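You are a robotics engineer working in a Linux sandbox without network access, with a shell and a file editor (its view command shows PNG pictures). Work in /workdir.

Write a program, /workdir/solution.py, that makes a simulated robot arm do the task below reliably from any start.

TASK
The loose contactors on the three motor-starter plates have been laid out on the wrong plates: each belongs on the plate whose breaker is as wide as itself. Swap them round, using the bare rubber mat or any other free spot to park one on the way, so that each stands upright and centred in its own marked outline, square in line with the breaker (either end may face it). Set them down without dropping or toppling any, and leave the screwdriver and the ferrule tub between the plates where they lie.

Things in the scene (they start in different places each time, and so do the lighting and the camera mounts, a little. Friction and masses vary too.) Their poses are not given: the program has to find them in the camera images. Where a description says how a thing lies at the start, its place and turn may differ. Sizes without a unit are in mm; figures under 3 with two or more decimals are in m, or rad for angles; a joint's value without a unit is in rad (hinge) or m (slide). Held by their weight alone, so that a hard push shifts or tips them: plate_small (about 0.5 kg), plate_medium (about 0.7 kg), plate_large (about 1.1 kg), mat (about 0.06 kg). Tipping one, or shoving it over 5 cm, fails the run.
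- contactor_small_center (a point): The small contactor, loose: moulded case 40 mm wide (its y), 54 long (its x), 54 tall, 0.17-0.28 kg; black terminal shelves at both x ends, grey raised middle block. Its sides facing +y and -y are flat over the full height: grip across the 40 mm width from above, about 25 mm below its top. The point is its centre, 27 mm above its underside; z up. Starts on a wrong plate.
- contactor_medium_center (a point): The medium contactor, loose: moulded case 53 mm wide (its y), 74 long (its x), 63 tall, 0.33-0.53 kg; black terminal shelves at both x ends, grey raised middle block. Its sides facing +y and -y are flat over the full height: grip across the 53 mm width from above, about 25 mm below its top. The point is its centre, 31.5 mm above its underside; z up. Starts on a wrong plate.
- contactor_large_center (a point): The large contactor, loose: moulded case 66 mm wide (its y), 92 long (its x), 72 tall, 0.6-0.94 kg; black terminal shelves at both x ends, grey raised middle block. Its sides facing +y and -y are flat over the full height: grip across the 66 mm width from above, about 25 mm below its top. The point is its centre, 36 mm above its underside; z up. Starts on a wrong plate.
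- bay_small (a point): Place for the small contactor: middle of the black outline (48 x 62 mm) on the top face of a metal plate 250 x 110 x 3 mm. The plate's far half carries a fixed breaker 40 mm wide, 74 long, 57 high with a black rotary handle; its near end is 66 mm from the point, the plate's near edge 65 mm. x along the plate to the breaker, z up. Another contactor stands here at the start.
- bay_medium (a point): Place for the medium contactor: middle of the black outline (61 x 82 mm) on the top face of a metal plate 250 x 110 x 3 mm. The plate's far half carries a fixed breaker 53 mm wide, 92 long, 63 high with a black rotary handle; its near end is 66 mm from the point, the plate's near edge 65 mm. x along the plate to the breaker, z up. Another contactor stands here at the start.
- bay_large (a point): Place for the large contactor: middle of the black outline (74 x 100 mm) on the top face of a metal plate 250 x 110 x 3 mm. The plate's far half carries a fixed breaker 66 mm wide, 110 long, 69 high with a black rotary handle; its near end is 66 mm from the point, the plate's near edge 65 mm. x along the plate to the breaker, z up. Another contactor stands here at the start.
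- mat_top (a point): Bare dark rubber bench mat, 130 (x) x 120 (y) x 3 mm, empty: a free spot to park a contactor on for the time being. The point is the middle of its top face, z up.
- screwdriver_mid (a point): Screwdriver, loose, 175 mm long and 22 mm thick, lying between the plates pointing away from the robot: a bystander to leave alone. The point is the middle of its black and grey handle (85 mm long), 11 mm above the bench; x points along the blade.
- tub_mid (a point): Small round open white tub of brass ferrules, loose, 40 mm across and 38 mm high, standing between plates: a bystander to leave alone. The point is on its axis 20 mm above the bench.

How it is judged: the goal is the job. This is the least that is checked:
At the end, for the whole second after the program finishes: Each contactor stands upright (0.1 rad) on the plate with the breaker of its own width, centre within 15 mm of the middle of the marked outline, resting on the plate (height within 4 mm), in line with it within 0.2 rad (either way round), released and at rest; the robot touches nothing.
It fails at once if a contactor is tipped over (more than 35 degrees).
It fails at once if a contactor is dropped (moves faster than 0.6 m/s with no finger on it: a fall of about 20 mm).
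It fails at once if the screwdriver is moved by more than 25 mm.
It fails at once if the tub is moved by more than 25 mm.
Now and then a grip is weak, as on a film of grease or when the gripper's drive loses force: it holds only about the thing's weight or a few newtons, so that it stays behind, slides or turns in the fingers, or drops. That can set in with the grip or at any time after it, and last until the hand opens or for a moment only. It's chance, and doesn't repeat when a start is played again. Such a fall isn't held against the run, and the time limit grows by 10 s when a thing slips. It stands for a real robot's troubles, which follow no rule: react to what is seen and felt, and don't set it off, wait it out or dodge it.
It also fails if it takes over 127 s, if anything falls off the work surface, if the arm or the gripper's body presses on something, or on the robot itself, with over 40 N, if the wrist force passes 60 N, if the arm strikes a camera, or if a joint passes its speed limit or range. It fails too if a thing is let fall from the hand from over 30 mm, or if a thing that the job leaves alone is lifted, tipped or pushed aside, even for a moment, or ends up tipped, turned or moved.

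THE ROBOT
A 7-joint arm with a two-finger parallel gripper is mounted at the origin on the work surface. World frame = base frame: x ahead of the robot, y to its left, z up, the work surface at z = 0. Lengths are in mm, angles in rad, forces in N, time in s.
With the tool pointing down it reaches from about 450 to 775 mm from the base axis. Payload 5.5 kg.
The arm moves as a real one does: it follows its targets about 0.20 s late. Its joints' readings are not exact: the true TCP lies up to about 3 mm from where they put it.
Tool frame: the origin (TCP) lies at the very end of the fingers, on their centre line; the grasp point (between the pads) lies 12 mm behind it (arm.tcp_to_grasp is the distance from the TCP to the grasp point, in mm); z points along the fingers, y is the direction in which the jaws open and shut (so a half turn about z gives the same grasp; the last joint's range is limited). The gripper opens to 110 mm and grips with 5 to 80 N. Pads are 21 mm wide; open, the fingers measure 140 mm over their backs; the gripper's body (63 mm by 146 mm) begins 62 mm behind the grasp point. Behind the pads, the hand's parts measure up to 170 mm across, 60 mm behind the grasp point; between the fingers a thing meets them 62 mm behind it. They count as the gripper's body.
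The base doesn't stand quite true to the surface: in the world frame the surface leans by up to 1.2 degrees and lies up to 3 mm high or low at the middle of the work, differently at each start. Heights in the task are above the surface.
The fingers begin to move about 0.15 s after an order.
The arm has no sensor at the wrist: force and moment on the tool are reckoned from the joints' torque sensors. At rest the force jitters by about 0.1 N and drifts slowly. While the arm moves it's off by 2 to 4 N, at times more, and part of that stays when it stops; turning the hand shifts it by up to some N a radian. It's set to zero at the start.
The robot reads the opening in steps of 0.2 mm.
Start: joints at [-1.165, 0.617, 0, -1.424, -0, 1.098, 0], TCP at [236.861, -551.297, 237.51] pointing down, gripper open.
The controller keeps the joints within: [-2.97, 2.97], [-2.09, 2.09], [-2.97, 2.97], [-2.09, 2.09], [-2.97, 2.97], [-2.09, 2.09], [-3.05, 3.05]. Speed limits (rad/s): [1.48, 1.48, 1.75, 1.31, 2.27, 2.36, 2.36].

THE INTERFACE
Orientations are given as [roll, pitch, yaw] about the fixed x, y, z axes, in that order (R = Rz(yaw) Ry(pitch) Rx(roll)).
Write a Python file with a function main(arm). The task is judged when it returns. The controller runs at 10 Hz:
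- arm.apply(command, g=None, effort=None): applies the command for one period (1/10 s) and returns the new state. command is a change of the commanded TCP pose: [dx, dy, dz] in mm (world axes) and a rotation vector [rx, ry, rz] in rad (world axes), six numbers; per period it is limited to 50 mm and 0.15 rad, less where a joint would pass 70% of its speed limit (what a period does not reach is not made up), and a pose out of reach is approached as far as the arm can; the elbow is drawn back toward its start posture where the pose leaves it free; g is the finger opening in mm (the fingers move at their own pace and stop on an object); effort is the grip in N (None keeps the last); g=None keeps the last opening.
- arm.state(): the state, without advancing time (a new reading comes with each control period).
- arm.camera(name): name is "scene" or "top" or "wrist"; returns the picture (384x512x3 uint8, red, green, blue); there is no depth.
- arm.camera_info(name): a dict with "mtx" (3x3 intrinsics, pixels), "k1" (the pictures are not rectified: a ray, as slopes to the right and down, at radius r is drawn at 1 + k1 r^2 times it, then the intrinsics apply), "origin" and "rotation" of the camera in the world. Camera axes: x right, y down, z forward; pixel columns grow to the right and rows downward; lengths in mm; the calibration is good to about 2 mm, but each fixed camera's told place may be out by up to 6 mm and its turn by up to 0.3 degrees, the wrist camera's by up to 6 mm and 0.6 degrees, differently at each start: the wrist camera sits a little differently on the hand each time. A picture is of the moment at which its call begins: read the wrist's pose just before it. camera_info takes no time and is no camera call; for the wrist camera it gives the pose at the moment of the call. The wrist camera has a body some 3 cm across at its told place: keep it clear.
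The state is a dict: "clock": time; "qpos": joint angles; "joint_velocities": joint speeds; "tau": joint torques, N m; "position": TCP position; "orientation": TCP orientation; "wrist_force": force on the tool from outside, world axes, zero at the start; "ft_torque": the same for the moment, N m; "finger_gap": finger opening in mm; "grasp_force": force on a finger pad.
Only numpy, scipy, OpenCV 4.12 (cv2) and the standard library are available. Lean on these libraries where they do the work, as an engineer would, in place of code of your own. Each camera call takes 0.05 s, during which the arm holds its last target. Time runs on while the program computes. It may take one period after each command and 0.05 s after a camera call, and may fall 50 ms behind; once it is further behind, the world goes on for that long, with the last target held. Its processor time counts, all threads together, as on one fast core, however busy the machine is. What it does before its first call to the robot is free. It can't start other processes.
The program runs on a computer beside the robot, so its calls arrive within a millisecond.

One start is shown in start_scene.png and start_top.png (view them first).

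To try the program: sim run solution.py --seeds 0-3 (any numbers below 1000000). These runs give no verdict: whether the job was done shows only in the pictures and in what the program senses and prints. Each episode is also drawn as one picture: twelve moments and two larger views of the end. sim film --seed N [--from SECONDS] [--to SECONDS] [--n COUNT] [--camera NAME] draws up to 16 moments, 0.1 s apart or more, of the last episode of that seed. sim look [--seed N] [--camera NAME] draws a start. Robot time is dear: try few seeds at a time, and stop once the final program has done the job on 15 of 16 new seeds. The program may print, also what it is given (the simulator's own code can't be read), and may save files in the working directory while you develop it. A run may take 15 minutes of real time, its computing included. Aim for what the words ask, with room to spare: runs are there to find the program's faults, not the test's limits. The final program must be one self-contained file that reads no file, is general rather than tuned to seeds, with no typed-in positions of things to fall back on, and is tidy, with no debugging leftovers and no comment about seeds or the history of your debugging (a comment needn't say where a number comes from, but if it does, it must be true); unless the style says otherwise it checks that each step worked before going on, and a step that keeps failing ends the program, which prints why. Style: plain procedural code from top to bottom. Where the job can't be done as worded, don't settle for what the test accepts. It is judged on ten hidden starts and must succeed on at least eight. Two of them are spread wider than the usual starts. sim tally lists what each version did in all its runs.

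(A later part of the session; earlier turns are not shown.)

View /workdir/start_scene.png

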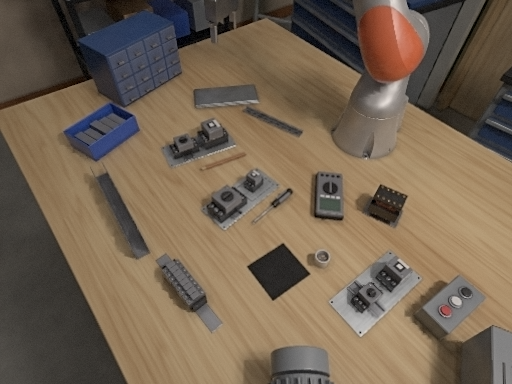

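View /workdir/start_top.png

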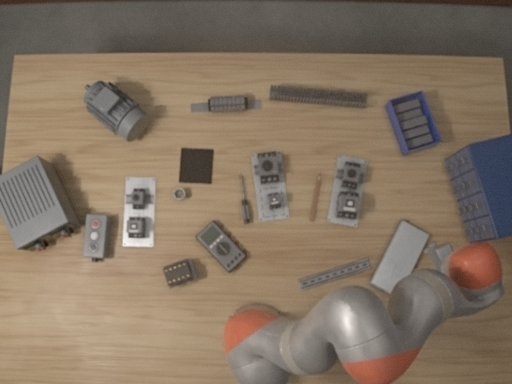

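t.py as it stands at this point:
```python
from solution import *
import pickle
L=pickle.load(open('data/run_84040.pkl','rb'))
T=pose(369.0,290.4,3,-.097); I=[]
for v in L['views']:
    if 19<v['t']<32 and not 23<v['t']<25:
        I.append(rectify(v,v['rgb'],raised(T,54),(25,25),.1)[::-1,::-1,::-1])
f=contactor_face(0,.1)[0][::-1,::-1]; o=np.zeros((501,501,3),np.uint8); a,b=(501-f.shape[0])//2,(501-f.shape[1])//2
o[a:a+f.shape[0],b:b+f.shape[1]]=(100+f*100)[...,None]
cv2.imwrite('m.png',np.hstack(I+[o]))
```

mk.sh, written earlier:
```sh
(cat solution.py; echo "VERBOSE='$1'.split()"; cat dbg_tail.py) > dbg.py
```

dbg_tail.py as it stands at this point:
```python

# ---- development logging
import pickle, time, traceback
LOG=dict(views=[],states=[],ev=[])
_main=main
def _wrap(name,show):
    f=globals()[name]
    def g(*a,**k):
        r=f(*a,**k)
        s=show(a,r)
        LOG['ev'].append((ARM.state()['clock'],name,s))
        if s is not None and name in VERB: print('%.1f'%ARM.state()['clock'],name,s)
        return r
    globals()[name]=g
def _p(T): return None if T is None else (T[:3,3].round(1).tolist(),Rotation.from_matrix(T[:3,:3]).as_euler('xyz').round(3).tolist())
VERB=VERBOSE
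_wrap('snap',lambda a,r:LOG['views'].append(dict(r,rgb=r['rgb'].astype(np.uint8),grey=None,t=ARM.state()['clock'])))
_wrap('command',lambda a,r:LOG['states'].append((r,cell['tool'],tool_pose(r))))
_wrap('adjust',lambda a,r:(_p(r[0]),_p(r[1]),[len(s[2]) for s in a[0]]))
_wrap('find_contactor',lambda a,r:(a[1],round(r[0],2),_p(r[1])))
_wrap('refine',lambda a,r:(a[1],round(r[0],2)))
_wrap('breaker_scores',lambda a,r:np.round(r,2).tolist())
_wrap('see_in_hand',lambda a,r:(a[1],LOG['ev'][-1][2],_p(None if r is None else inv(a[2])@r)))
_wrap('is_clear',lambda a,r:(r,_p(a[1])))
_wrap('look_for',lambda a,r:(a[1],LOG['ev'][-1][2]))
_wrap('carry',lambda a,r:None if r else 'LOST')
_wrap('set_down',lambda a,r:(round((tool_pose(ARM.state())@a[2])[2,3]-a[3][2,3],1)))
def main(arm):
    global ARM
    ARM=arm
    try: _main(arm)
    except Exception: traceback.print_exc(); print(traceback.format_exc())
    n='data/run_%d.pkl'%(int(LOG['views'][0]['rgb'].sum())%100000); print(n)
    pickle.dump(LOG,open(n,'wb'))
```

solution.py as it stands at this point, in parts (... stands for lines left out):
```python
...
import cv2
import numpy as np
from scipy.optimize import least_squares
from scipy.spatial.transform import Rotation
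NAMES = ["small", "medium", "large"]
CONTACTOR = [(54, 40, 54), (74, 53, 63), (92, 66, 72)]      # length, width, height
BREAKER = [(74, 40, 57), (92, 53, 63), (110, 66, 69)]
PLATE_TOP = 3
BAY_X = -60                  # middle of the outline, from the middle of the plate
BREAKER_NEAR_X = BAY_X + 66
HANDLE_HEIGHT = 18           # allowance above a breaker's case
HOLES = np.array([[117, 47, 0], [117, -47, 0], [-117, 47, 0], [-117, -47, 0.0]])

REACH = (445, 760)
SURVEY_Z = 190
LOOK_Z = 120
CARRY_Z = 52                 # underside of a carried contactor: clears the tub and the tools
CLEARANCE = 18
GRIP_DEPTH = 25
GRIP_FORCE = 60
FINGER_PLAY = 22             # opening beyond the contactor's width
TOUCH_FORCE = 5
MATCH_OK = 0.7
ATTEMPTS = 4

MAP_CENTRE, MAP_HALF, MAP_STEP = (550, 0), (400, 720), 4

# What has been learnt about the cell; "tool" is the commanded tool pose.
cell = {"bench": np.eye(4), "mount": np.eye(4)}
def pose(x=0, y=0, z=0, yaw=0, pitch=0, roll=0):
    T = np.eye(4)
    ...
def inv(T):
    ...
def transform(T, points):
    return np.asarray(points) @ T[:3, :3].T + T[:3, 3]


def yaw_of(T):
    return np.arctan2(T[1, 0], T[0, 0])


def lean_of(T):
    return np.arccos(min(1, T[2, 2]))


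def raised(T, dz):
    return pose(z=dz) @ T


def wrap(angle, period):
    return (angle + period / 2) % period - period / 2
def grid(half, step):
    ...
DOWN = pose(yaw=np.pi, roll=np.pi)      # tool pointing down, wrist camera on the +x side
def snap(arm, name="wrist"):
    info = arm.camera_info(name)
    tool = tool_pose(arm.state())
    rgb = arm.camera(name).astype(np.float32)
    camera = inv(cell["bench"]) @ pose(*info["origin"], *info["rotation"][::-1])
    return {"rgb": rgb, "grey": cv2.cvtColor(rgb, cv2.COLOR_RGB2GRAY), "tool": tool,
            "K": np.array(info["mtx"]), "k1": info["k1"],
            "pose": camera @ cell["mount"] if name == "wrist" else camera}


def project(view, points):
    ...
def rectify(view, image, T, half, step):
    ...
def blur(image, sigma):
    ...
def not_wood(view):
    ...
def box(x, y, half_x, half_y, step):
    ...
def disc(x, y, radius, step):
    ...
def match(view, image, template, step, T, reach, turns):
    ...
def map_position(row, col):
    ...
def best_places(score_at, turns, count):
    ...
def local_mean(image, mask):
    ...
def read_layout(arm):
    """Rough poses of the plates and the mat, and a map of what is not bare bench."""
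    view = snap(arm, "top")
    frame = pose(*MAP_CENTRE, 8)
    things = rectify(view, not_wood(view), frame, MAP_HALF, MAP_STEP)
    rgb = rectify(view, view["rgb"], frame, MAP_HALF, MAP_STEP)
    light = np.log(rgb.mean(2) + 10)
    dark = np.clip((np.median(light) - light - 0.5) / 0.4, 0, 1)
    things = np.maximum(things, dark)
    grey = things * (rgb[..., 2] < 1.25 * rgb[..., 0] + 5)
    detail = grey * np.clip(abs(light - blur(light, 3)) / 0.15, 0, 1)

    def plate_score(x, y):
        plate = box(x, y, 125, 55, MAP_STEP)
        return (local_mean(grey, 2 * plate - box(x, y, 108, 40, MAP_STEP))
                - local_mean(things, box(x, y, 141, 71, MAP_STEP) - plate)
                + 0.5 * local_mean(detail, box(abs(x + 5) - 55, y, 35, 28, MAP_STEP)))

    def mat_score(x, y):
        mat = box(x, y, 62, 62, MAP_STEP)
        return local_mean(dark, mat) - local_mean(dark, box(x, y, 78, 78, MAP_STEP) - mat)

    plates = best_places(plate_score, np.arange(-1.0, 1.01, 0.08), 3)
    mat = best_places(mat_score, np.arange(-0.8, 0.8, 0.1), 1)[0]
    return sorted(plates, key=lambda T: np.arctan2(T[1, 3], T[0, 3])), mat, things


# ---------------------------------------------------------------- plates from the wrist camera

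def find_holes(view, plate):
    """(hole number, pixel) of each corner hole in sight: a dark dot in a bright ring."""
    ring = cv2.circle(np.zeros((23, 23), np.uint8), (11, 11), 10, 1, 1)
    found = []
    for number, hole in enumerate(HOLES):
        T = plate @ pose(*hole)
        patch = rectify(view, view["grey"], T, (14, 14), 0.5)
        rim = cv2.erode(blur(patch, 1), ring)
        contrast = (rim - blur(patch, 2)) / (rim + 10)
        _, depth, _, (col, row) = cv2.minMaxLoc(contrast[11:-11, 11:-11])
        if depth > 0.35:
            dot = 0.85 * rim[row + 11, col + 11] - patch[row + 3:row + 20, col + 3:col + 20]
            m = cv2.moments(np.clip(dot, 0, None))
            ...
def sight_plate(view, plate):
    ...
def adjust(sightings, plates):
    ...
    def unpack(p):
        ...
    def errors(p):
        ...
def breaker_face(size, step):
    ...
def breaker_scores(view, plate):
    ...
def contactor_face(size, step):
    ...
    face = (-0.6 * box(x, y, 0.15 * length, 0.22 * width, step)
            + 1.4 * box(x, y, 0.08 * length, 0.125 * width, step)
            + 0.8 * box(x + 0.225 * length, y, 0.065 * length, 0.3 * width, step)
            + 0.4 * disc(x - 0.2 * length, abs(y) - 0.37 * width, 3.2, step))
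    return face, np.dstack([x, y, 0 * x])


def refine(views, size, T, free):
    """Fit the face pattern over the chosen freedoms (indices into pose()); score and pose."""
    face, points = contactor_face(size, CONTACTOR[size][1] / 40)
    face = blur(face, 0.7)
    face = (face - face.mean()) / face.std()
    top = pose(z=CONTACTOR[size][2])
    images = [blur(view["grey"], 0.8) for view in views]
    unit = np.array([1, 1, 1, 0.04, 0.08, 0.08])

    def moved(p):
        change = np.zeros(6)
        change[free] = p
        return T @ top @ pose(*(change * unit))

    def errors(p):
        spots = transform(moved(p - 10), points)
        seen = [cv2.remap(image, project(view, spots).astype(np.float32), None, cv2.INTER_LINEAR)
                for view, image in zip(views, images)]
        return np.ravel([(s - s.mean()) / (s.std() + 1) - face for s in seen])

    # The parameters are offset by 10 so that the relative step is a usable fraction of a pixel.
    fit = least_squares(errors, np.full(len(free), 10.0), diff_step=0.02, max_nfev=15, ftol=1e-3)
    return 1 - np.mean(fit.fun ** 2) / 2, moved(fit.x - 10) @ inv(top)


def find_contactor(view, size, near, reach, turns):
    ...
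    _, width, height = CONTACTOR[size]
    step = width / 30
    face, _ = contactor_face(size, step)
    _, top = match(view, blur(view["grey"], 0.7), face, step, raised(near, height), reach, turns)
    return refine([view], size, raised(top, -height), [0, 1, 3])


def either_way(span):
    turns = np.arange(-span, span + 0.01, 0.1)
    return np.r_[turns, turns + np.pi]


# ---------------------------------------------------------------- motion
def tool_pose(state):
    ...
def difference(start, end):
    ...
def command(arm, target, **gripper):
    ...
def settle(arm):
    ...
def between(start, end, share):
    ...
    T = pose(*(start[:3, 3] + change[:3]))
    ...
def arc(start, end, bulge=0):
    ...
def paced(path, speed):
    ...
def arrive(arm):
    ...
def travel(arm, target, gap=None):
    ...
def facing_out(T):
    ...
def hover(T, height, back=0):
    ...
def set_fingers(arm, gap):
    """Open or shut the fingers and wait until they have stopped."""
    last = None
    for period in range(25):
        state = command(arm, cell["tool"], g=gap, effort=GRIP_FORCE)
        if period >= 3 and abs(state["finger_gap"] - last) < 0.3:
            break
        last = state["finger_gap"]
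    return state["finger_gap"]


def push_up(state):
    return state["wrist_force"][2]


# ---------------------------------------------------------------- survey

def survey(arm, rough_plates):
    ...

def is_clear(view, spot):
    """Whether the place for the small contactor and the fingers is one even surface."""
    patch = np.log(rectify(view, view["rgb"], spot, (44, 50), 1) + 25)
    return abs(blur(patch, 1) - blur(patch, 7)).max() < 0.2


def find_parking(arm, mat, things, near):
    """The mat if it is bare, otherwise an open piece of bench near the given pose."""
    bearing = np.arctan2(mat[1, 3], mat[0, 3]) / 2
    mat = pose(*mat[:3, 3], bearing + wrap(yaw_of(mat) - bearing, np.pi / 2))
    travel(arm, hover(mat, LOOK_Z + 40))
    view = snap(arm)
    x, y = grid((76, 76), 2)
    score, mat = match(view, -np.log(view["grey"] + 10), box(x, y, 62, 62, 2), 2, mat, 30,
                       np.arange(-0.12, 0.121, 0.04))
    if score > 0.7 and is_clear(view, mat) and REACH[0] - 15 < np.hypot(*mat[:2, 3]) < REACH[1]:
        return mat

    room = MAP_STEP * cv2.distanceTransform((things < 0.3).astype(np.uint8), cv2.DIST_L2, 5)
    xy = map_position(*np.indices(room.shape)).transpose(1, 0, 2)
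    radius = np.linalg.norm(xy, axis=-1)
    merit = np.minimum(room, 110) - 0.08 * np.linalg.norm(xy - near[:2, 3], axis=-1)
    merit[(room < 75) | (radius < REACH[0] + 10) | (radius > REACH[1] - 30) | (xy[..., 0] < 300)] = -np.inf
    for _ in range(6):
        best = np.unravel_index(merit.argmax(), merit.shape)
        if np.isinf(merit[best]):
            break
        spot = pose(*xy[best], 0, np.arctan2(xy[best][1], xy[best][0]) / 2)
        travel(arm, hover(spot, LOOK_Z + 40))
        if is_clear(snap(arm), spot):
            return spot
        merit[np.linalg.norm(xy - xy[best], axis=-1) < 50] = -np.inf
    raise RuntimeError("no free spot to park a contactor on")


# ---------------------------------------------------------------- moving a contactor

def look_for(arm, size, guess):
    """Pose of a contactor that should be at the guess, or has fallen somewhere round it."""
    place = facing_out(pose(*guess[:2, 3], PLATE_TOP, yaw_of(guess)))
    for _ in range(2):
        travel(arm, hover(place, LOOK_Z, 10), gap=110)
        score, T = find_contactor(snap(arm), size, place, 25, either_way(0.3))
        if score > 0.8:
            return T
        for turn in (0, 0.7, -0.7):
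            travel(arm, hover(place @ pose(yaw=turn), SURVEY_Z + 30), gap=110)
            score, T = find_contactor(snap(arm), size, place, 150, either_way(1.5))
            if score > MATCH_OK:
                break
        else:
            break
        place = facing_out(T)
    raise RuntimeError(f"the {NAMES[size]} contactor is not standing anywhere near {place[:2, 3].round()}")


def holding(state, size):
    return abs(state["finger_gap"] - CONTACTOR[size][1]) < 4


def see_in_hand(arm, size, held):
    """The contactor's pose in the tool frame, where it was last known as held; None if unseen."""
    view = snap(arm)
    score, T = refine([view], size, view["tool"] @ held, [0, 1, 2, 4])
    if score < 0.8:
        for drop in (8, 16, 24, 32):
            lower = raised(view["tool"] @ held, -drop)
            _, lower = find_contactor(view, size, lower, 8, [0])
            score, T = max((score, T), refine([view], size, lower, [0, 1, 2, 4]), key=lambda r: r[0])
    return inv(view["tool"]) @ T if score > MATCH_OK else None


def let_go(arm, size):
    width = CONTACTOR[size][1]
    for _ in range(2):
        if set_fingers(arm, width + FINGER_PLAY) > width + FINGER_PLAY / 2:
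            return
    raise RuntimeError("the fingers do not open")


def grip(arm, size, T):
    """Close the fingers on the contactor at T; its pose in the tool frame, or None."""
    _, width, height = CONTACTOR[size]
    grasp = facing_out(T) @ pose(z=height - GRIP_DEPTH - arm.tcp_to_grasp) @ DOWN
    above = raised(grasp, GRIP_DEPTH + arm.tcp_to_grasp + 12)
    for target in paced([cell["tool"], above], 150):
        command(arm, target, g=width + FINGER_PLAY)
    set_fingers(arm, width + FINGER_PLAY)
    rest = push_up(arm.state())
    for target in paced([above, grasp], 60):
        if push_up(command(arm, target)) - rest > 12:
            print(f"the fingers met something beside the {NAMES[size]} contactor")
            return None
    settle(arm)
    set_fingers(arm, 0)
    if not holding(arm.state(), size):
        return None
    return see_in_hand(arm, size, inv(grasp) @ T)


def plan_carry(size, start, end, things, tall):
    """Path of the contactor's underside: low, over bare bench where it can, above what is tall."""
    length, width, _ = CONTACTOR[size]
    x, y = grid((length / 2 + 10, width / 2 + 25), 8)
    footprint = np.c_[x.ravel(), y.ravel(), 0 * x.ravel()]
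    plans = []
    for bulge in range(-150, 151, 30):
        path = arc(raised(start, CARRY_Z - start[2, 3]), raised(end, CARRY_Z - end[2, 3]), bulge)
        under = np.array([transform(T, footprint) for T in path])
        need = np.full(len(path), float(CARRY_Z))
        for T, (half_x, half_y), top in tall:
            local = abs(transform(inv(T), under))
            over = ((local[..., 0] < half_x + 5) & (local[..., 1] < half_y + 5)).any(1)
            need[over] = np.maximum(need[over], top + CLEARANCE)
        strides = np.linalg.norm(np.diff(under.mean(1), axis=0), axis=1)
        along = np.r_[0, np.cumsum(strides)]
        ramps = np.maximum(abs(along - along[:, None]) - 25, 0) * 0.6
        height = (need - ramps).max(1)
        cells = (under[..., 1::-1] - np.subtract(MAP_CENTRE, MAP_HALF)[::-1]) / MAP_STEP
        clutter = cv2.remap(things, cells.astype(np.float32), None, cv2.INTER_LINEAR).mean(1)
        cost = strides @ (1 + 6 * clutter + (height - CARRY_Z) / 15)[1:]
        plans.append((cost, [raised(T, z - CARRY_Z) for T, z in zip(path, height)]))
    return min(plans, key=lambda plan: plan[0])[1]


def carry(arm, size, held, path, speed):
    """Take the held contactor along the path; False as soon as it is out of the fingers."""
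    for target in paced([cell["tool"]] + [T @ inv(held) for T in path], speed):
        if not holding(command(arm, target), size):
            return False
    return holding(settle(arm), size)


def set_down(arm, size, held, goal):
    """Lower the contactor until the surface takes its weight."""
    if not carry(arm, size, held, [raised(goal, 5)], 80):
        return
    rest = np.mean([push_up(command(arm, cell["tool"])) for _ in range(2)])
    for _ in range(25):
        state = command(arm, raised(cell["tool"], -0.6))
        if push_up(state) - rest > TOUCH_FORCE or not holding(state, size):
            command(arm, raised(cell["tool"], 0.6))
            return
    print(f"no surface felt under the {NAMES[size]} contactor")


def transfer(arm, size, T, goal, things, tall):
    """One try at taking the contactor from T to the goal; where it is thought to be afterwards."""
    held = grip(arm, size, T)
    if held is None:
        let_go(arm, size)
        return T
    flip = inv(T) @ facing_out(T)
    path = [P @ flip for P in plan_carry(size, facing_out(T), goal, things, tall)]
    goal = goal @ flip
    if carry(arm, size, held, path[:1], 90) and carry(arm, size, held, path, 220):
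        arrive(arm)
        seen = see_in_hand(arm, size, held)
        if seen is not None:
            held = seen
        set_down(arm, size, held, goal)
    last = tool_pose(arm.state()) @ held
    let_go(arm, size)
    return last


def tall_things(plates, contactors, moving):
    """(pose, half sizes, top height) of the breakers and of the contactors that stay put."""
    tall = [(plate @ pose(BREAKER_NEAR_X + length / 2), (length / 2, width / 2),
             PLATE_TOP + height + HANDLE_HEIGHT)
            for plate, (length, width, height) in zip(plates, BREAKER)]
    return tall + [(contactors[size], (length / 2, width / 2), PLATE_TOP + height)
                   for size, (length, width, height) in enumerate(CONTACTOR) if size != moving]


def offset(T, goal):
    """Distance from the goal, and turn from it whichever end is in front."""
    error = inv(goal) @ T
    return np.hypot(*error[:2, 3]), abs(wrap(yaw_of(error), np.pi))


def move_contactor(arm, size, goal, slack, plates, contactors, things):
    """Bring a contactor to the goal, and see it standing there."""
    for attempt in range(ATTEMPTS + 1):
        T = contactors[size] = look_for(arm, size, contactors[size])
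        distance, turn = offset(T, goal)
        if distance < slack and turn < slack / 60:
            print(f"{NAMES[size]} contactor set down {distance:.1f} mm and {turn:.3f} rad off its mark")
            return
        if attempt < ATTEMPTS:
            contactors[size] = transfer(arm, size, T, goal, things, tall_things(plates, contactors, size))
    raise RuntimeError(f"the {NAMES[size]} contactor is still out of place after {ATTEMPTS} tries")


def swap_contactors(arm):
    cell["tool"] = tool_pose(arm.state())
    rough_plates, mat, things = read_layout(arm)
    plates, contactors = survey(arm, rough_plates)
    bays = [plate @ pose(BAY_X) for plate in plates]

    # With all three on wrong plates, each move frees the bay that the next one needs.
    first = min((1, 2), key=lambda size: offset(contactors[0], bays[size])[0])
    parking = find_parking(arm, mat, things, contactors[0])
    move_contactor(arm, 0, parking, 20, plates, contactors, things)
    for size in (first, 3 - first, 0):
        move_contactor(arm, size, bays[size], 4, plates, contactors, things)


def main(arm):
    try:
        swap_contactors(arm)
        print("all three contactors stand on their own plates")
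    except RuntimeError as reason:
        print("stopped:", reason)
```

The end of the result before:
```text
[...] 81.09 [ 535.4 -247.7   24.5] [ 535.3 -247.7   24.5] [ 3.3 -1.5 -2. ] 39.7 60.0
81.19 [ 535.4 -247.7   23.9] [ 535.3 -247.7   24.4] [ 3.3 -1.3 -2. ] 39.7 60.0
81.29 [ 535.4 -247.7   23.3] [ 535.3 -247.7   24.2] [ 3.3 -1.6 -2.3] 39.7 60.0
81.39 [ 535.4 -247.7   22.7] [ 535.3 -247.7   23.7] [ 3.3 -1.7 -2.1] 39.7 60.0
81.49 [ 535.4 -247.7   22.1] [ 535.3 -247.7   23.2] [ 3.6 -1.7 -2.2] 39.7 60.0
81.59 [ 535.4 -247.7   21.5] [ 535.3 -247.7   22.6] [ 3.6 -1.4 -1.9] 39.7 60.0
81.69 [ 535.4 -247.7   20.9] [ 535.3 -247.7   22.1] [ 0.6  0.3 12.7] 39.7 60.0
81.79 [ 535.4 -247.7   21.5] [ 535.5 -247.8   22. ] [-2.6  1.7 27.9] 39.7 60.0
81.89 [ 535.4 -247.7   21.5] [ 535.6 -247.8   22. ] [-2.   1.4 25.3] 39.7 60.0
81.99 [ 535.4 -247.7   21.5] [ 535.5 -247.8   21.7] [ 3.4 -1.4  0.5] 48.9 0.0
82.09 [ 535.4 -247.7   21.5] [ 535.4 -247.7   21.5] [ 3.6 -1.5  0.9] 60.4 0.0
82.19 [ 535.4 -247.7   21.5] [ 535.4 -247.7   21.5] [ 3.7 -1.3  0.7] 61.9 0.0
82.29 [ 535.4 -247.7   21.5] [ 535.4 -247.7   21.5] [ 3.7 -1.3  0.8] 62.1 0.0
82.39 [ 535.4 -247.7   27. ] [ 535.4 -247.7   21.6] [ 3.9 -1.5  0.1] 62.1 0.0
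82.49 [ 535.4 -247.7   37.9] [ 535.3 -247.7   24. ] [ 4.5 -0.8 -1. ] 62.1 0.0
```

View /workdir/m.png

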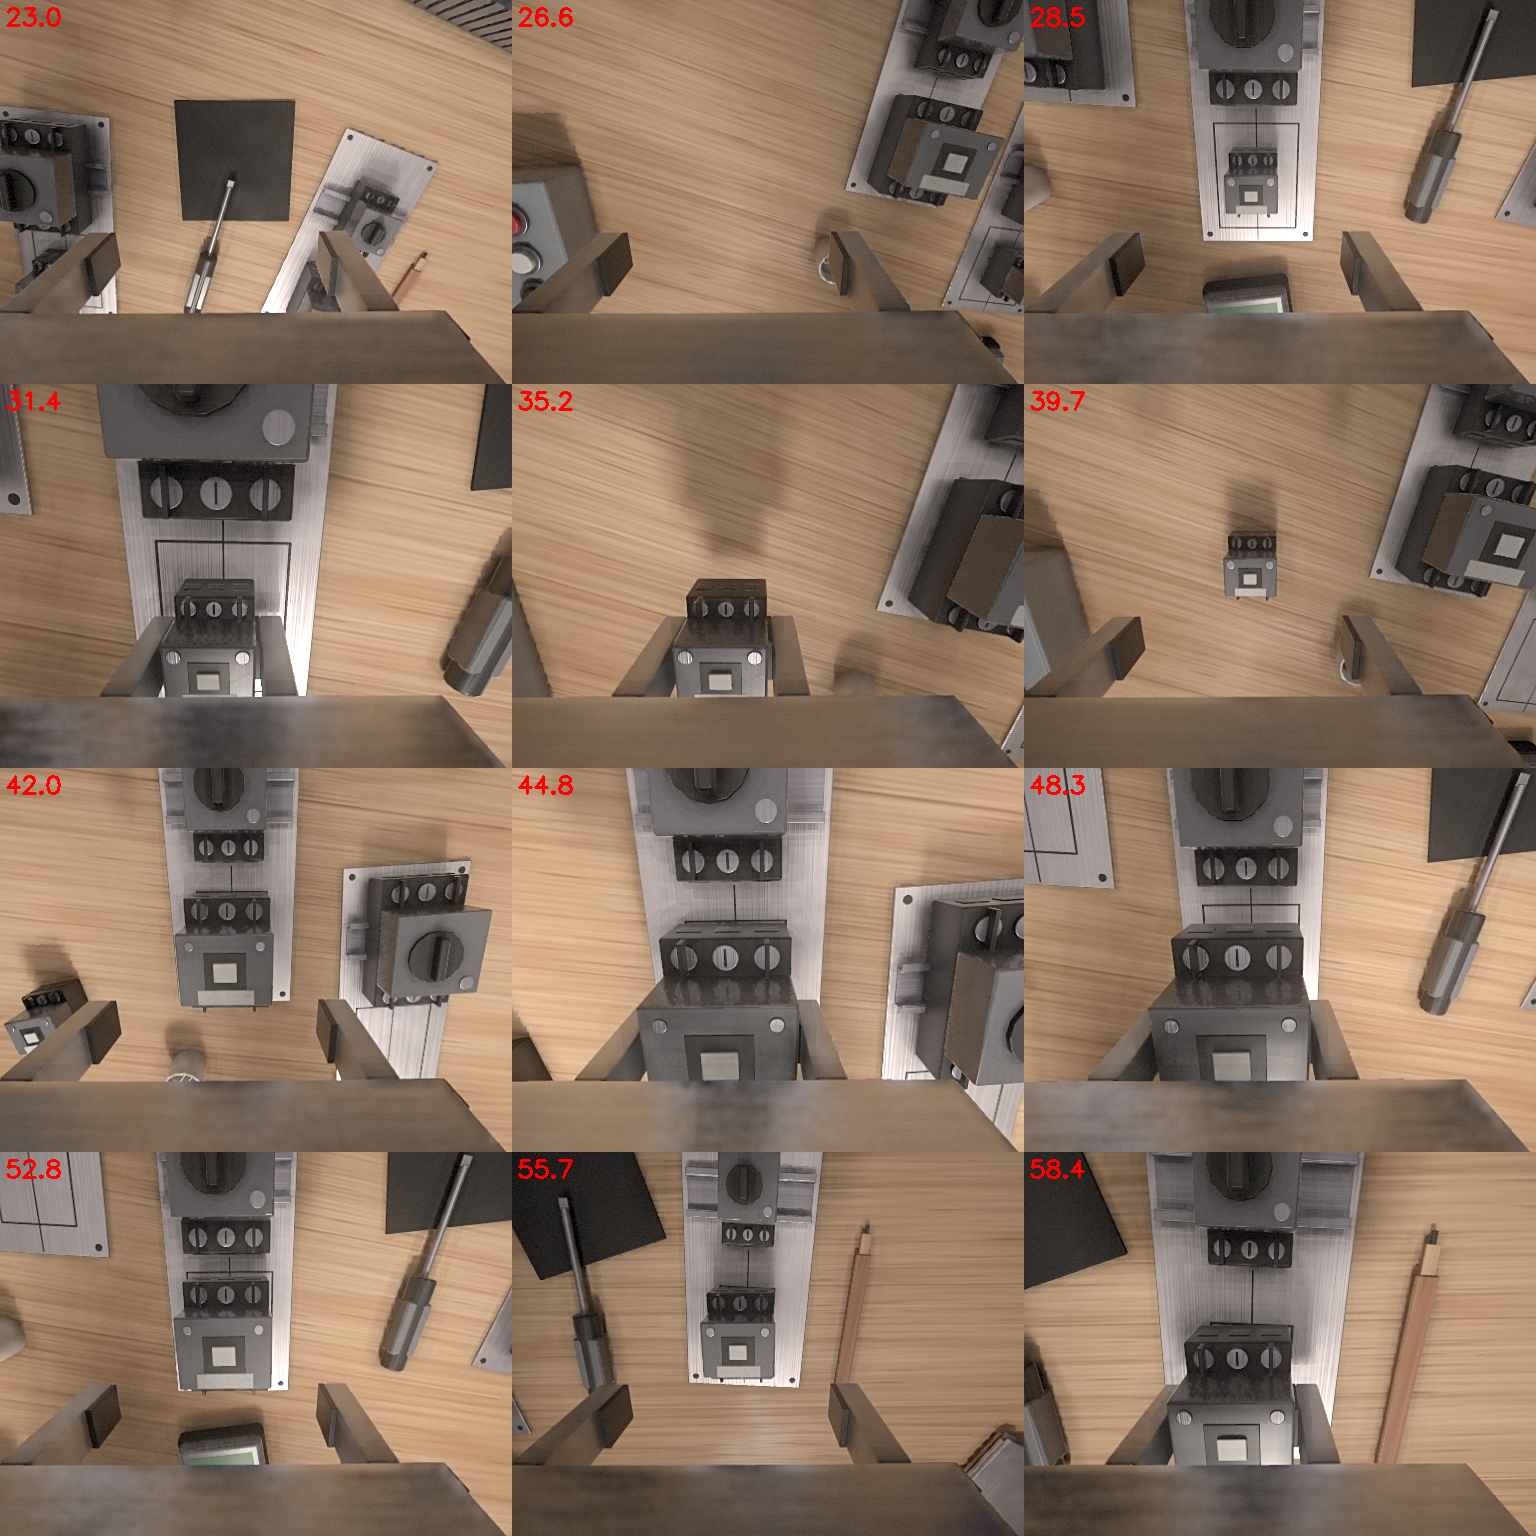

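```bash
cd /workdir; cat > t.py <<'E'
from solution import *
import solution as S,pickle,glob
ALL=pickle.load(open('cal.pkl','rb'))
cases=[]
for V,x in ALL:
    for v in V:
        q=x[6+4*v['k']:10+4*v['k']]; P=np.eye(4);P[:3,:3]=v['R'];P[:3,3]=v['o']
        w=dict(pose=P,K=v['K'],k1=v['k1'],grey=cv2.cvtColor(v['img'],cv2.COLOR_RGB2GRAY).astype(np.float32))
        cases.append((w,pose(*q)@pose(-60)))
for f,ts in [('run_84040',[(28.2,369,290),(33.2,369,290)]),('run_89731',[(28.5,473,49),(39.7,482,376),(42,565,224),(52.8,471,48),(55.7,529,-245),(67.6,571,223),(83.8,535,-247)])]:
    L=pickle.load(open(f'data/{f}.pkl','rb'))
    for t,x,y in ts:
        v=min(L['views'],key=lambda v:abs(v['t']-t)); v['grey']=cv2.cvtColor(v['rgb'],cv2.COLOR_RGB2GRAY).astype(np.float32); cases.append((v,pose(x,y,3)))
res=[[find_contactor(v,s,T,25,either_way(.5)) for s in range(3)] for v,T in cases]
def score(v,size,T,w,deg,log):
    length,width,h=CONTACTOR[size]; step=width/40
    x,y=grid((.27*length,.46*width),step)
    C=[-box(x,y,.15*length,.22*width,step),box(x,y,.08*length,.125*width,step),box(x+.225*length,y,.065*length,.3*width,step),disc(x-.2*length,abs(y)-.37*width,3.1,step)]
    s=cv2.remap(blur(v['grey'],.8),project(v,transform(T@pose(z=h),np.dstack([x,y,0*x]))).astype(np.float32),None,1).ravel()
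    if log: s=np.log(s+10)
    B=np.linalg.qr(np.array([x.ravel()**i*y.ravel()**j for i in range(deg+1) for j in range(deg+1-i)]).T)[0]
    C=np.array([blur(c,1.).ravel() for c in C]).T; C=C-B@(B.T@C); s=s-B@(B.T@s)
    f=C@w
    return f@s/np.linalg.norm(f)/np.linalg.norm(s),np.linalg.lstsq(C,s,rcond=None)[0]
for w,deg,log in [([.6,1.4,.8,.4],0,0),([.45,1.3,.8,.5],0,0),([.45,1.3,.8,.5],1,0),([.45,1.3,.8,.5],2,0),([.55,1.3,.7,.45],2,1)]:
    good=[];bad=[];co=[]
    for (v,_),r in zip(cases,res):
        k=np.argmax([a[0] for a in r]); sc=[score(v,s,r[s][1],np.array(w),deg,log) for s in range(3)]
        good.append(sc[k][0]); co.append(sc[k][1]/sc[k][1][1]); bad+=[sc[s][0] for s in range(3) if s!=k]
    print(w,deg,log,np.sort(good)[:4].round(2),np.sort(bad)[-4:].round(2),np.mean(co,0).round(2),np.std(co,0).round(2))
# clutter map
I=[]
for f in sorted(glob.glob('data/[pqr]_*')):
    r=pickle.load(open(f,'rb'))[0]; i=r[2]
    v=dict(rgb=r[3].astype(np.float32),K=i['mtx'],k1=i['k1'],pose=pose(*i['origin'],*i['rotation'][::-1]))
    rgb=rectify(v,v['rgb'],pose(*MAP_CENTRE,8),MAP_HALF,MAP_STEP); light=np.log(rgb.mean(2)+10)
    bg=cv2.medianBlur(rgb.astype(np.uint8),15).astype(np.float32)
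    d=abs(np.log((blur(rgb,.7)+10)/(bg+10))).max(2)
    I.append(np.hstack([rgb[...,::-1],np.dstack([np.clip((d-.1)/.08,0,1)*255]*3)])[::-1,::-1])
cv2.imwrite('m.png',cv2.resize(np.vstack(I).astype(np.uint8),None,fx=1.7,fy=1.7))
E
python3 t.py
```

View /workdir/m.png

```text
[0.6, 1.4, 0.8, 0.4] 0 0 [0.84 0.84 0.88 0.88] [0.73 0.73 0.73 0.74] [0.43 1.   0.55 0.26] [0.07 0.   0.11 0.15]
[0.45, 1.3, 0.8, 0.5] 0 0 [0.85 0.85 0.87 0.88] [0.75 0.75 0.75 0.76] [0.43 1.   0.55 0.26] [0.07 0.   0.11 0.15]
[0.45, 1.3, 0.8, 0.5] 1 0 [0.83 0.83 0.88 0.88] [0.71 0.71 0.71 0.72] [0.44 1.   0.5  0.31] [0.06 0.   0.06 0.21]
[0.45, 1.3, 0.8, 0.5] 2 0 [0.81 0.81 0.87 0.88] [0.68 0.69 0.69 0.7 ] [0.51 1.   0.45 0.38] [0.05 0.   0.04 0.24]
[0.55, 1.3, 0.7, 0.45] 2 1 [0.82 0.82 0.87 0.87] [0.64 0.65 0.65 0.66] [0.6  1.   0.34 0.37] [0.06 0.   0.04 0.23]
```

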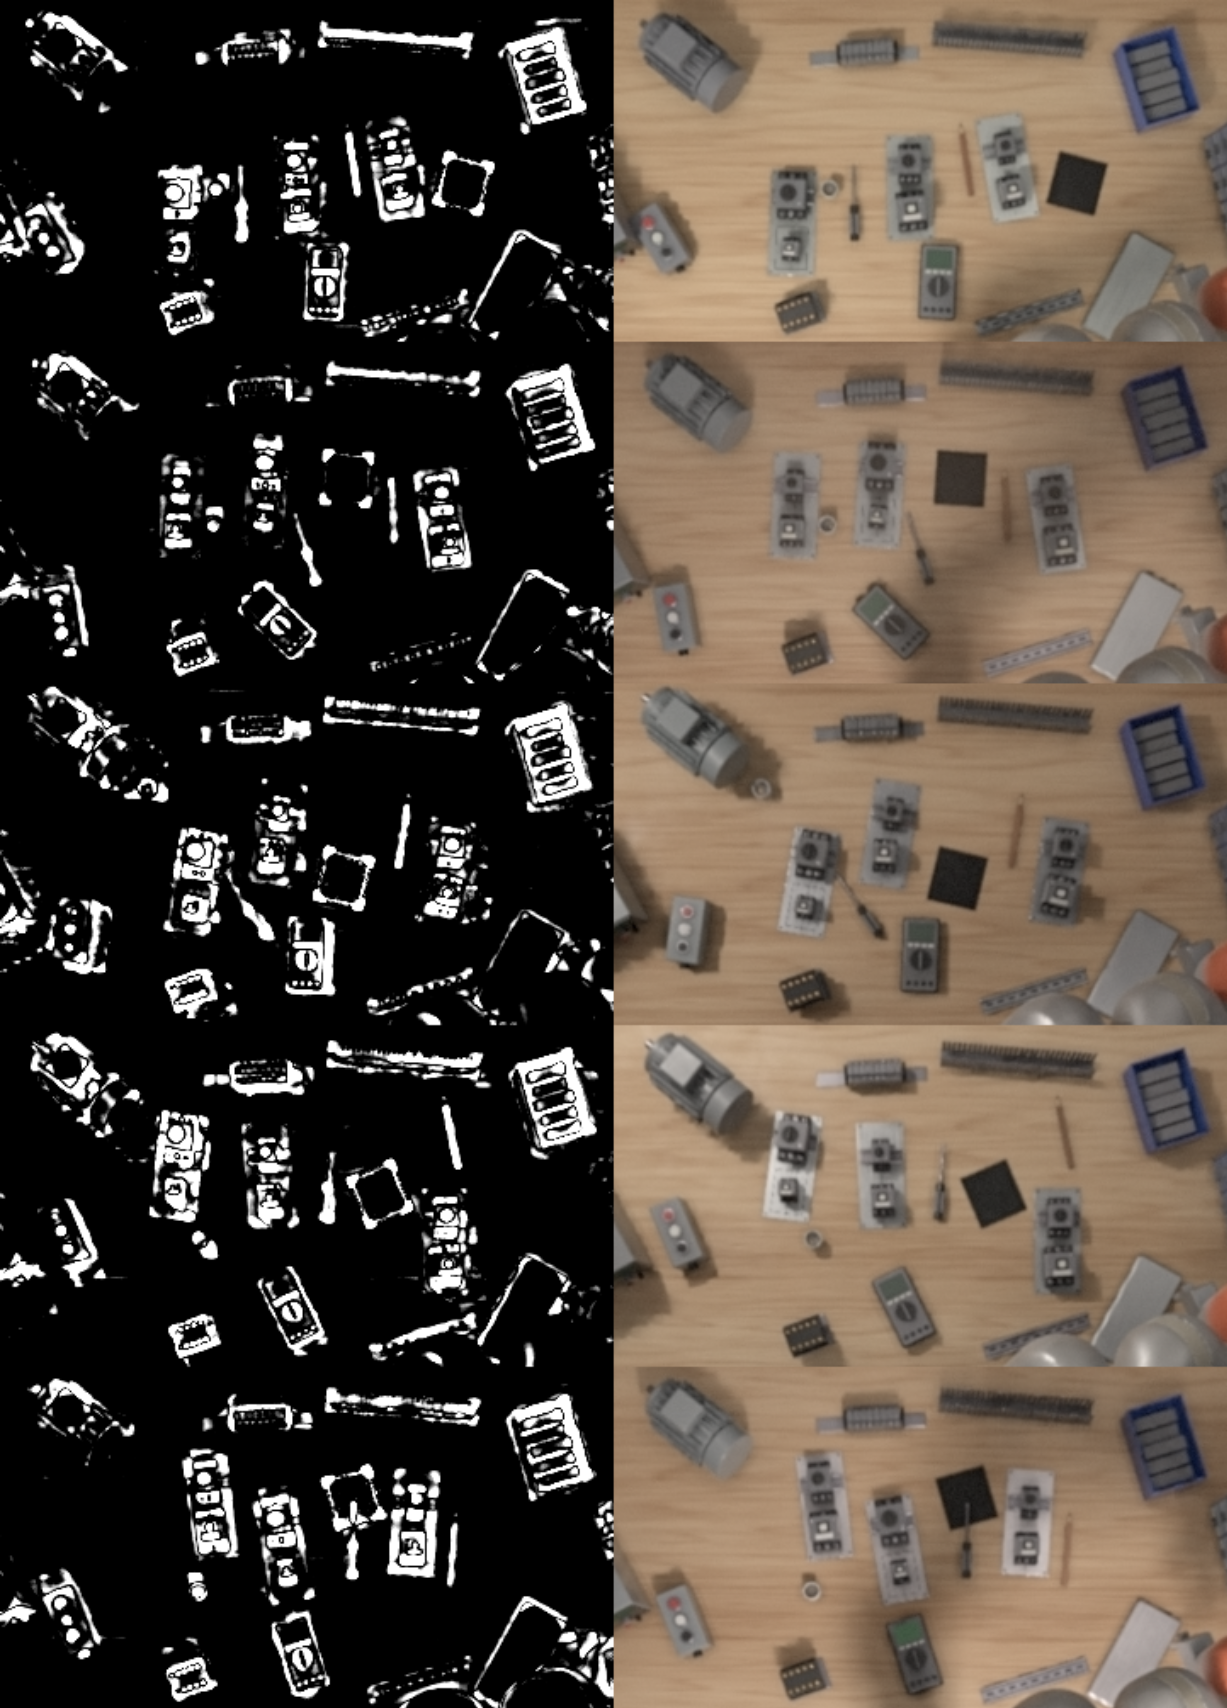

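```bash
cd /workdir; python3 - <<'E'
s=open('solution.py').read()
def rep(a,b):
    global s
    assert s.count(a)==1,a
    s=s.replace(a,b)
def cut(a,b,new):
    global s
    i=s.index(a); j=s.index(b,i); s=s[:i]+new+s[j:]
rep("""GRIP_FORCE = 60
FINGER_PLAY = 22 ""","""CARRY_GRIP = 60
LANDING_GRIP = [10, 15, 22]  # light enough that the pads slide before the arm presses hard
FINGER_PLAY = 15 """)
rep("CLEARANCE = 18\n","CLEARANCE = 18\nBULKY_HEIGHT = 90            # assumed for large things on the bench that are not part of the job\n")
rep("""    mat = best_places(mat_score, np.arange(-0.8, 0.8, 0.1), 1)[0]
    return sorted(plates, key=lambda T: np.arctan2(T[1, 3], T[0, 3])), mat, things
""","""    mat = best_places(mat_score, np.arange(-0.8, 0.8, 0.1), 1)[0]

    background = cv2.medianBlur(rgb.astype(np.uint8), 15) + 10.0
    thin = abs(np.log((blur(rgb, 0.7) + 10) / background)).max(2) > 0.14
    clutter = (things > 0.4) | thin
    cell["occupied"] = clutter.copy()
    x, y = grid(MAP_HALF, MAP_STEP)
    for T, half in [(plate, (140, 68)) for plate in plates] + [(mat, (74, 74))]:
        local = transform(inv(T) @ frame, np.dstack([x, y, 0 * x]))
        clutter[(abs(local[..., :2]) < half).all(2)] = False
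    cell["clutter"] = clutter.astype(np.float32)
    cell["bulky"] = cv2.morphologyEx(cell["clutter"] * (things > 0.4), cv2.MORPH_OPEN, np.ones((11, 11)))
    return sorted(plates, key=lambda T: np.arctan2(T[1, 3], T[0, 3])), mat


def map_values(name, points):
    cells = (points[..., :2] - np.subtract(MAP_CENTRE, MAP_HALF)) / MAP_STEP
    return cv2.remap(cell[name], cells[..., ::-1].astype(np.float32), None, cv2.INTER_NEAREST)
""")
rep('"""Rough poses of the plates and the mat, and a map of what is not bare bench."""','"""Rough poses of the plates and the mat; also maps what else is on the bench."""')
cut("def refine(","def either_way",'''def refine(view, size, top):
    """Fit the face pattern's x, y and turn to a fraction of a pixel; score and pose."""
    face, points = contactor_face(size, CONTACTOR[size][1] / 40)
    face = blur(face, 0.7)
    face = (face - face.mean()) / face.std()
    image = blur(view["grey"], 0.8)

    # The parameters centre on 10 so that the relative step is a usable fraction of a pixel.
    def moved(p):
        return top @ pose(p[0] - 10, p[1] - 10, 0, 0.04 * (p[2] - 10))

    def errors(p):
        pixels = project(view, transform(moved(p), points)).astype(np.float32)
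        seen = cv2.remap(image, pixels, None, cv2.INTER_LINEAR)
        return ((seen - seen.mean()) / (seen.std() + 1) - face).ravel()

    fit = least_squares(errors, np.full(3, 10.0), diff_step=0.02, max_nfev=15, ftol=1e-3)
    return 1 - np.mean(fit.fun ** 2) / 2, moved(fit.x)


def find_contactor(view, size, near, reach, turns):
    """Score and pose of an upright contactor of this size within reach of a pose."""
    _, width, height = CONTACTOR[size]
    step = width / 30
    face, _ = contactor_face(size, step)
    _, top = match(view, blur(view["grey"], 0.7), face, step, raised(near, height), reach, turns)
    score, top = refine(view, size, top)
    return score, raised(top, -height)


def recognise(view, size, near, reach, turns):
    """Pose of the contactor, or None if the best match is poor or suits another size better."""
    score, T = find_contactor(view, size, near, reach, turns)
    rivals = [find_contactor(view, other, T, 15, [0])[0] for other in range(3) if other != size]
    return T if score > max(MATCH_OK, *rivals) else None


''')
rep("MATCH_OK = 0.7","MATCH_OK = 0.65")
rep("def find_parking(arm, mat, things, near):","def find_parking(arm, mat, near):")
rep("(things < 0.3).astype(np.uint8)",'(~cell["occupied"]).astype(np.uint8)')
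rep("room < 75","room < 80")
rep("effort=GRIP_FORCE","effort=CARRY_GRIP")
cut("def look_for(","def let_go",'''def look_for(arm, size, guess):
    """Pose of a contactor that should be at the guess, or has fallen somewhere round it."""
    place = facing_out(pose(*guess[:2, 3], np.clip(guess[2, 3], 0, PLATE_TOP), yaw_of(guess)))
    for _ in range(2):
        travel(arm, hover(place, LOOK_Z, 10), gap=110)
        T = recognise(snap(arm), size, place, 25, either_way(0.3))
        if T is not None:
            return T
        for turn in (0, 0.7, -0.7):
            travel(arm, hover(place @ pose(yaw=turn), SURVEY_Z + 30), gap=110)
            T = recognise(snap(arm), size, place, 150, either_way(1.5))
            if T is not None:
                break
        else:
            break
        place = facing_out(T)
    raise RuntimeError(f"the {NAMES[size]} contactor is not standing anywhere near {place[:2, 3].round()}")


def holding(state, size):
    return abs(state["finger_gap"] - CONTACTOR[size][1]) < 4


def in_hand_patch(view, hold, margin):
    """Fine detail of the part of the picture that the held contactor fills."""
    (left, top), (right, bottom) = hold["window"] + [[-margin], [margin]]
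    light = np.log(view["grey"] + 15)
    return (blur(light, 1) - blur(light, 3))[top:bottom, left:right]


def has_slipped(arm, hold):
    """Whether the contactor has moved in the fingers since it was gripped."""
    margin = 8
    scores = cv2.matchTemplate(in_hand_patch(snap(arm), hold, margin), hold["look"], cv2.TM_CCOEFF_NORMED)
    _, score, _, (col, row) = cv2.minMaxLoc(scores)
    return score < 0.3 or np.hypot(col - margin, row - margin) > 2.5


''')
cut("def grip(","def tall_things",'''def grip(arm, size, T):
    """Close the fingers on the contactor at T; a record of how it is held, or None."""
    length, width, height = CONTACTOR[size]
    T = facing_out(T)
    grasp = T @ pose(z=height - GRIP_DEPTH - arm.tcp_to_grasp) @ DOWN
    above = raised(grasp, GRIP_DEPTH + arm.tcp_to_grasp + 12)
    for target in paced([cell["tool"], above], 150):
        command(arm, target, g=width + FINGER_PLAY)
    rest = push_up(settle(arm))
    for target in paced([above, grasp], 60):
        if push_up(command(arm, target)) - rest > 10:
            back_off(arm, 10)
            print(f"the fingers met something beside the {NAMES[size]} contactor")
            return None
    settle(arm)
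    set_fingers(arm, 0)
    if not holding(arm.state(), size):
        return None
    view = snap(arm)
    corners = project(view, transform(T, [[0.5 * length, 0.45 * width, 0.62 * height],
                                          [0.5 * length, -0.45 * width, 0.62 * height],
                                          [0.08 * length, 0, height]]))
    hold = {"size": size, "tool": inv(T) @ grasp,
            "window": np.array([corners.min(0), corners.max(0)]).round().astype(int)}
    hold["look"] = in_hand_patch(view, hold, 0)
    return hold


def plan_carry(size, start, end, tall):
    """Low path of the contactor's underside, and where along it there is room to put it down."""
    length, width, _ = CONTACTOR[size]
    x, y = grid((length / 2 + 8, width / 2 + 25), 6)
    footprint = np.c_[x.ravel(), y.ravel(), 0 * x.ravel()]
    plans = []
    for bulge in range(-150, 151, 30):
        path = arc(raised(start, CARRY_Z - start[2, 3]), raised(end, CARRY_Z - end[2, 3]), bulge)
        under = np.array([transform(T, footprint) for T in path])
        clutter, bulky = map_values("clutter", under).mean(1), map_values("bulky", under).mean(1)
        below = BULKY_HEIGHT * (bulky > 0)
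        for T, half, top in tall:
            over = (abs(transform(inv(T), under)[..., :2]) < np.add(half, 4)).all(2).any(1)
            below = np.maximum(below, top * over)
        strides = np.linalg.norm(np.diff(under.mean(1), axis=0), axis=1)
        along = np.r_[0, np.cumsum(strides)]
        ramps = np.maximum(abs(along - along[:, None]) - 25, 0) * 0.6
        rise = np.maximum((below + CLEARANCE - ramps).max(1) - CARRY_Z, 0)
        cost = strides @ (1 + 15 * clutter + 100 * bulky + rise / 15)[1:]
        free = (clutter == 0) & (below == 0)
        free[[0, -1]] = True
        plans.append((cost, [raised(T, dz) for T, dz in zip(path, rise)], free))
    return min(plans, key=lambda plan: plan[0])[1:]


def carry(arm, hold, path, speed, watch=True):
    """Take the held contactor along the path; the outcome is "held", "slipped" or "lost"."""
    for target in paced([cell["tool"]] + [T @ hold["tool"] for T in path], speed):
        state = command(arm, target)
        if not holding(state, hold["size"]):
            return "lost"
        if watch and (state["grasp_force"] < CARRY_GRIP / 3 or has_slipped(arm, hold)):
            return "slipped"
    return "held"


def set_down(arm, hold, goal, slipped):
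    """Lower the contactor on a light grip until the surface takes its weight."""
    size = hold["size"]
    command(arm, cell["tool"], effort=LANDING_GRIP[size])
    rest = push_up(settle(arm))
    landed = goal @ hold["tool"]
    height = cell["tool"][2, 3] - landed[2, 3]
    while height > -6:
        height -= np.clip(0.35 * (height - 2), 0.4, 3 if slipped else 9)
        state = command(arm, raised(landed, height))
        if not holding(state, size):
            back_off(arm, 10)
            return
        if push_up(state) - rest > TOUCH_FORCE:
            back_off(arm, 0.2)
            return
        slipped = slipped or (height > 5 and has_slipped(arm, hold))
    print(f"no surface felt under the {NAMES[size]} contactor")


def transfer(arm, size, T, goal, tall):
    """One try at taking the contactor from T to the goal; where it is thought to be afterwards."""
    hold = grip(arm, size, T)
    if hold is None:
        let_go(arm, size)
        return T
    path, free = plan_carry(size, facing_out(T), goal, tall)
    outcome = carry(arm, hold, path[:1], 120)
    if outcome == "held":
        outcome = carry(arm, hold, path, 300)
    if outcome == "slipped":
        # Go no further than the next free place, higher if it may now hang low over something.
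        here = (cell["tool"] @ inv(hold["tool"]))[:2, 3]
        now = np.argmin([np.linalg.norm(P[:2, 3] - here) for P in path])
        stop = now + np.argmax(free[now:])
        if stop == 0:
            goal = facing_out(T)
        elif stop < len(path) - 1:
            goal = raised(path[stop], -path[stop][2, 3])
        if stop > now:
            outcome = carry(arm, hold, [raised(P, 25) for P in path[now:stop + 1]], 200, watch=False)
        print(f"the {NAMES[size]} contactor slipped in the fingers")
        slipped = True
    else:
        slipped = False
    if outcome == "lost":
        print(f"the {NAMES[size]} contactor is out of the fingers")
        goal = tool_pose(arm.state()) @ inv(hold["tool"])
    else:
        set_down(arm, hold, goal, slipped)
    let_go(arm, size)
    return goal


''')
rep('''def push_up(state):''','''def back_off(arm, height):
    """Stop a descent just above where the hand is now."""
    measured = tool_pose(arm.state())[2, 3]
    command(arm, raised(cell["tool"], measured + height - cell["tool"][2, 3]))


def push_up(state):''')
s=s.replace(", contactors, things)",", contactors)").replace("goal, things, tall_things","goal, tall_things").replace("rough_plates, mat, things =","rough_plates, mat =").replace("mat, things, contactors[0]","mat, contactors[0]")
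rep('''def lean_of(T):
    return np.arccos(min(1, T[2, 2]))


''','')
rep('''    tool = tool_pose(arm.state())
    rgb''','    rgb'); rep(''' "tool": tool,\n''','\n')
open('solution.py','w').write(s)
d=open('dbg_tail.py').read()
d='\n'.join(l for l in d.split('\n') if not any(k in l for k in ("_wrap('see_in_hand'","_wrap('set_down'","_wrap('carry'","_wrap('look_for'")))
d=d.replace("def main(arm):","""_wrap('carry',lambda a,r:None if r=='held' else r)
_wrap('look_for',lambda a,r:(a[1],[e[2] for e in LOG['ev'] if e[1]=='refine'][-3:],_p(r)))
def _sd(a,r):
    F=[s[0]['wrist_force'][2] for s in LOG['states'][-8:]]
    return 'h',round((tool_pose(ARM.state())@inv(a[1]['tool']))[2,3]-a[2][2,3],1),'F',np.round(F[-4:],1).tolist(),'minscore',round(min(SC),2),'maxshift',max(SH),SC.clear(),SH.clear()
SC=[1];SH=[0]
_mm=cv2.minMaxLoc
def _mml(x):
    r=_mm(x)
    if x.shape==(17,17): SC.append(r[1]); SH.append(round(float(np.hypot(r[3][0]-8,r[3][1]-8)),1))
    return r
cv2.minMaxLoc=_mml
_wrap('set_down',_sd)
def main(arm):""")
d=d.replace("rgb=r['rgb'].astype(np.uint8)","rgb=r['rgb'].astype(np.uint8)")
open('dbg_tail.py','w').write(d)
E
sed -i 's/round(r\[0\],2)/round(float(r[0]),2)/' dbg_tail.py
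sh mk.sh "is_clear carry set_down look_for"; cat >> dbg.py <<'E'
_lg=let_go
def let_go(arm,size):
    F=[]
    for k in range(12): s=command(arm,raised(cell['tool'],-.4)); F.append(round(float(s['wrist_force'][2]),1))
    print('plateau',size,s['grasp_force'],F); _lg(arm,size)
E
sim run dbg.py --seeds 1,7,8
```

```text
seed 1: stopped at 54.51 s: the force at the wrist passed 60 N (54.51 s, 0.69 s of it while the program computed)
  peaks (forces smoothed over 0.04 s; joint_speed as a share of its limit): {'wrist_N': 61.72, 'joint_speed': 0.43}
  printed:
    24.1 is_clear (np.True_, ([527.5, -382.8, 3.0], [0.0, 0.0, -0.26]))
    27.5 look_for (0, [(0, 0.85), (1, 0.41), (2, 0.38)], ([369.1, 290.5, 3.0], [0.0, 0.0, -0.096]))
    38.6 set_down ('h', np.float64(0.1), 'F', [-2.7, -2.7, 8.0, 15.1], 'minscore', 0.36, 'maxshift', 0, None, None)
    plateau 0 10.001404881477356 [6.7, 7.2, 14.3, 18.2, 19.1, 19.3, 19.5, 19.9, 20.2, 20.2, 20.4, 20.2]
    42.0 look_for (0, [(0, 0.89), (1, 0.43), (2, 0.34)], ([528.2, -381.8, 3.0], [0.0, 0.0, -0.25]))
    small contactor set down 1.2 mm and 0.010 rad off its mark
    44.1 look_for (2, [(2, 0.9), (0, 0.48), (1, 0.73)], ([457.1, 10.0, 3.0], [0.0, 0.0, 0.132]))
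    53.2 set_down ('h', np.float64(0.3), 'F', [-6.0, -5.7, 16.4, 30.2], 'minscore', 0.29, 'maxshift', 10.0, None, None)
    plateau 2 21.993663981556892 [13.4, 14.2, 27.6, 42.0, 47.9, 46.3, 47.2, 44.6, 45.6, 47.0, 44.5, 47.5]
seed 7: stopped at 59.91 s: the force at the wrist passed 60 N (59.91 s, 0.81 s of it while the program computed)
  peaks (forces smoothed over 0.04 s; joint_speed as a share of its limit): {'wrist_N': 60.59, 'joint_speed': 0.44}
  printed:
    21.7 is_clear (np.True_, ([552.5, 435.7, 3.0], [0.0, 0.0, -0.12]))
    23.4 look_for (0, [(0, 0.93), (1, 0.31), (2, 0.4)], ([572.2, 137.5, 3.0], [0.0, 0.0, -0.269]))
    28.1 carry slipped
    the small contactor slipped in the fingers
    30.7 set_down ('h', np.float64(3.4), 'F', [-1.4, -1.3, 6.4, 15.5], 'minscore', 0.28, 'maxshift', 4.0, None, None)
    plateau 0 9.980542121920735 [4.5, 3.5, 10.4, 18.0, 19.7, 20.1, 20.2, 19.7, 20.3, 19.8, 20.1, 20.0]
    34.1 look_for (0, [(0, 0.94), (1, 0.3), (2, 0.3)], ([582.6, 245.7, 0.0], [0.0, 0.0, -0.202]))
    42.0 set_down ('h', np.float64(0.5), 'F', [-1.8, -1.6, 7.3, 13.6], 'minscore', 0.28, 'maxshift', 4.1, None, None)
    plateau 0 10.025963187217712 [6.4, 6.7, 12.6, 18.2, 18.5, 19.1, 19.0, 18.9, 19.2, 19.2, 19.4, 19.4]
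    45.4 look_for (0, [(0, 0.93), (1, 0.37), (2, 0.36)], ([552.2, 436.5, 3.0], [0.0, 0.0, -0.116]))
    small contactor set down 0.8 mm and 0.004 rad off its mark
    48.6 look_for (2, [(2, 0.95), (0, 0.46), (1, 0.71)], ([443.3, -218.9, 3.0], [0.0, 0.0, 0.093]))
    58.6 set_down ('h', np.float64(0.3), 'F', [-5.6, -5.5, 2.2, 10.3], 'minscore', 0.24, 'maxshift', 11.3, None, None)
    plateau 2 22.006525117903948 [3.4, 5.8, 14.2, 22.5, 32.2, 37.5, 37.4, 38.2, 39.7, 40.3, 40.4, 40.9]
seed 8: stopped at 47.83 s: the force at the wrist passed 60 N (47.83 s, 0.76 s of it while the program computed)
  peaks (forces smoothed over 0.04 s; joint_speed as a share of its limit): {'wrist_N': 61.11, 'joint_speed': 0.44}
  printed:
    23.2 is_clear (np.True_, ([540.2, -124.1, 3.0], [0.0, 0.0, -0.06]))
    24.6 look_for (0, [(0, 0.92), (1, 0.37), (2, 0.37)], ([488.1, 56.0, 3.0], [0.0, 0.0, -0.145]))
    32.8 set_down ('h', np.float64(0.1), 'F', [-2.2, -2.5, 9.3, 20.5], 'minscore', 0.34, 'maxshift', 6.1, None, None)
    plateau 0 10.00107733067125 [8.8, 9.8, 19.6, 19.4, 19.9, 19.9, 20.0, 20.0, 20.3, 20.5, 20.4, 20.6]
    36.1 look_for (0, [(0, 0.89), (1, 0.42), (2, 0.39)], ([540.7, -123.5, 3.0], [0.0, 0.0, -0.061]))
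    small contactor set down 0.7 mm and 0.001 rad off its mark
    37.7 look_for (2, [(2, 0.92), (0, 0.43), (1, 0.71)], ([465.6, -322.0, 3.0], [0.0, 0.0, -0.102]))
    46.6 set_down ('h', np.float64(-0.1), 'F', [-7.6, -8.0, 2.9, 17.5], 'minscore', 0.29, 'maxshift', 10.0, None, None)
    plateau 2 22.007311368361115 [6.9, 10.1, 23.4, 34.9, 39.8, 41.7, 43.5, 42.8, 44.5, 43.2, 42.6, 42.8]
seed 1 drawn, picture: /workdir/pics/film_15_1.png
seed 7 drawn, picture: /workdir/pics/film_15_7.png
seed 8 drawn, picture: /workdir/pics/film_15_8.png
3 run
```

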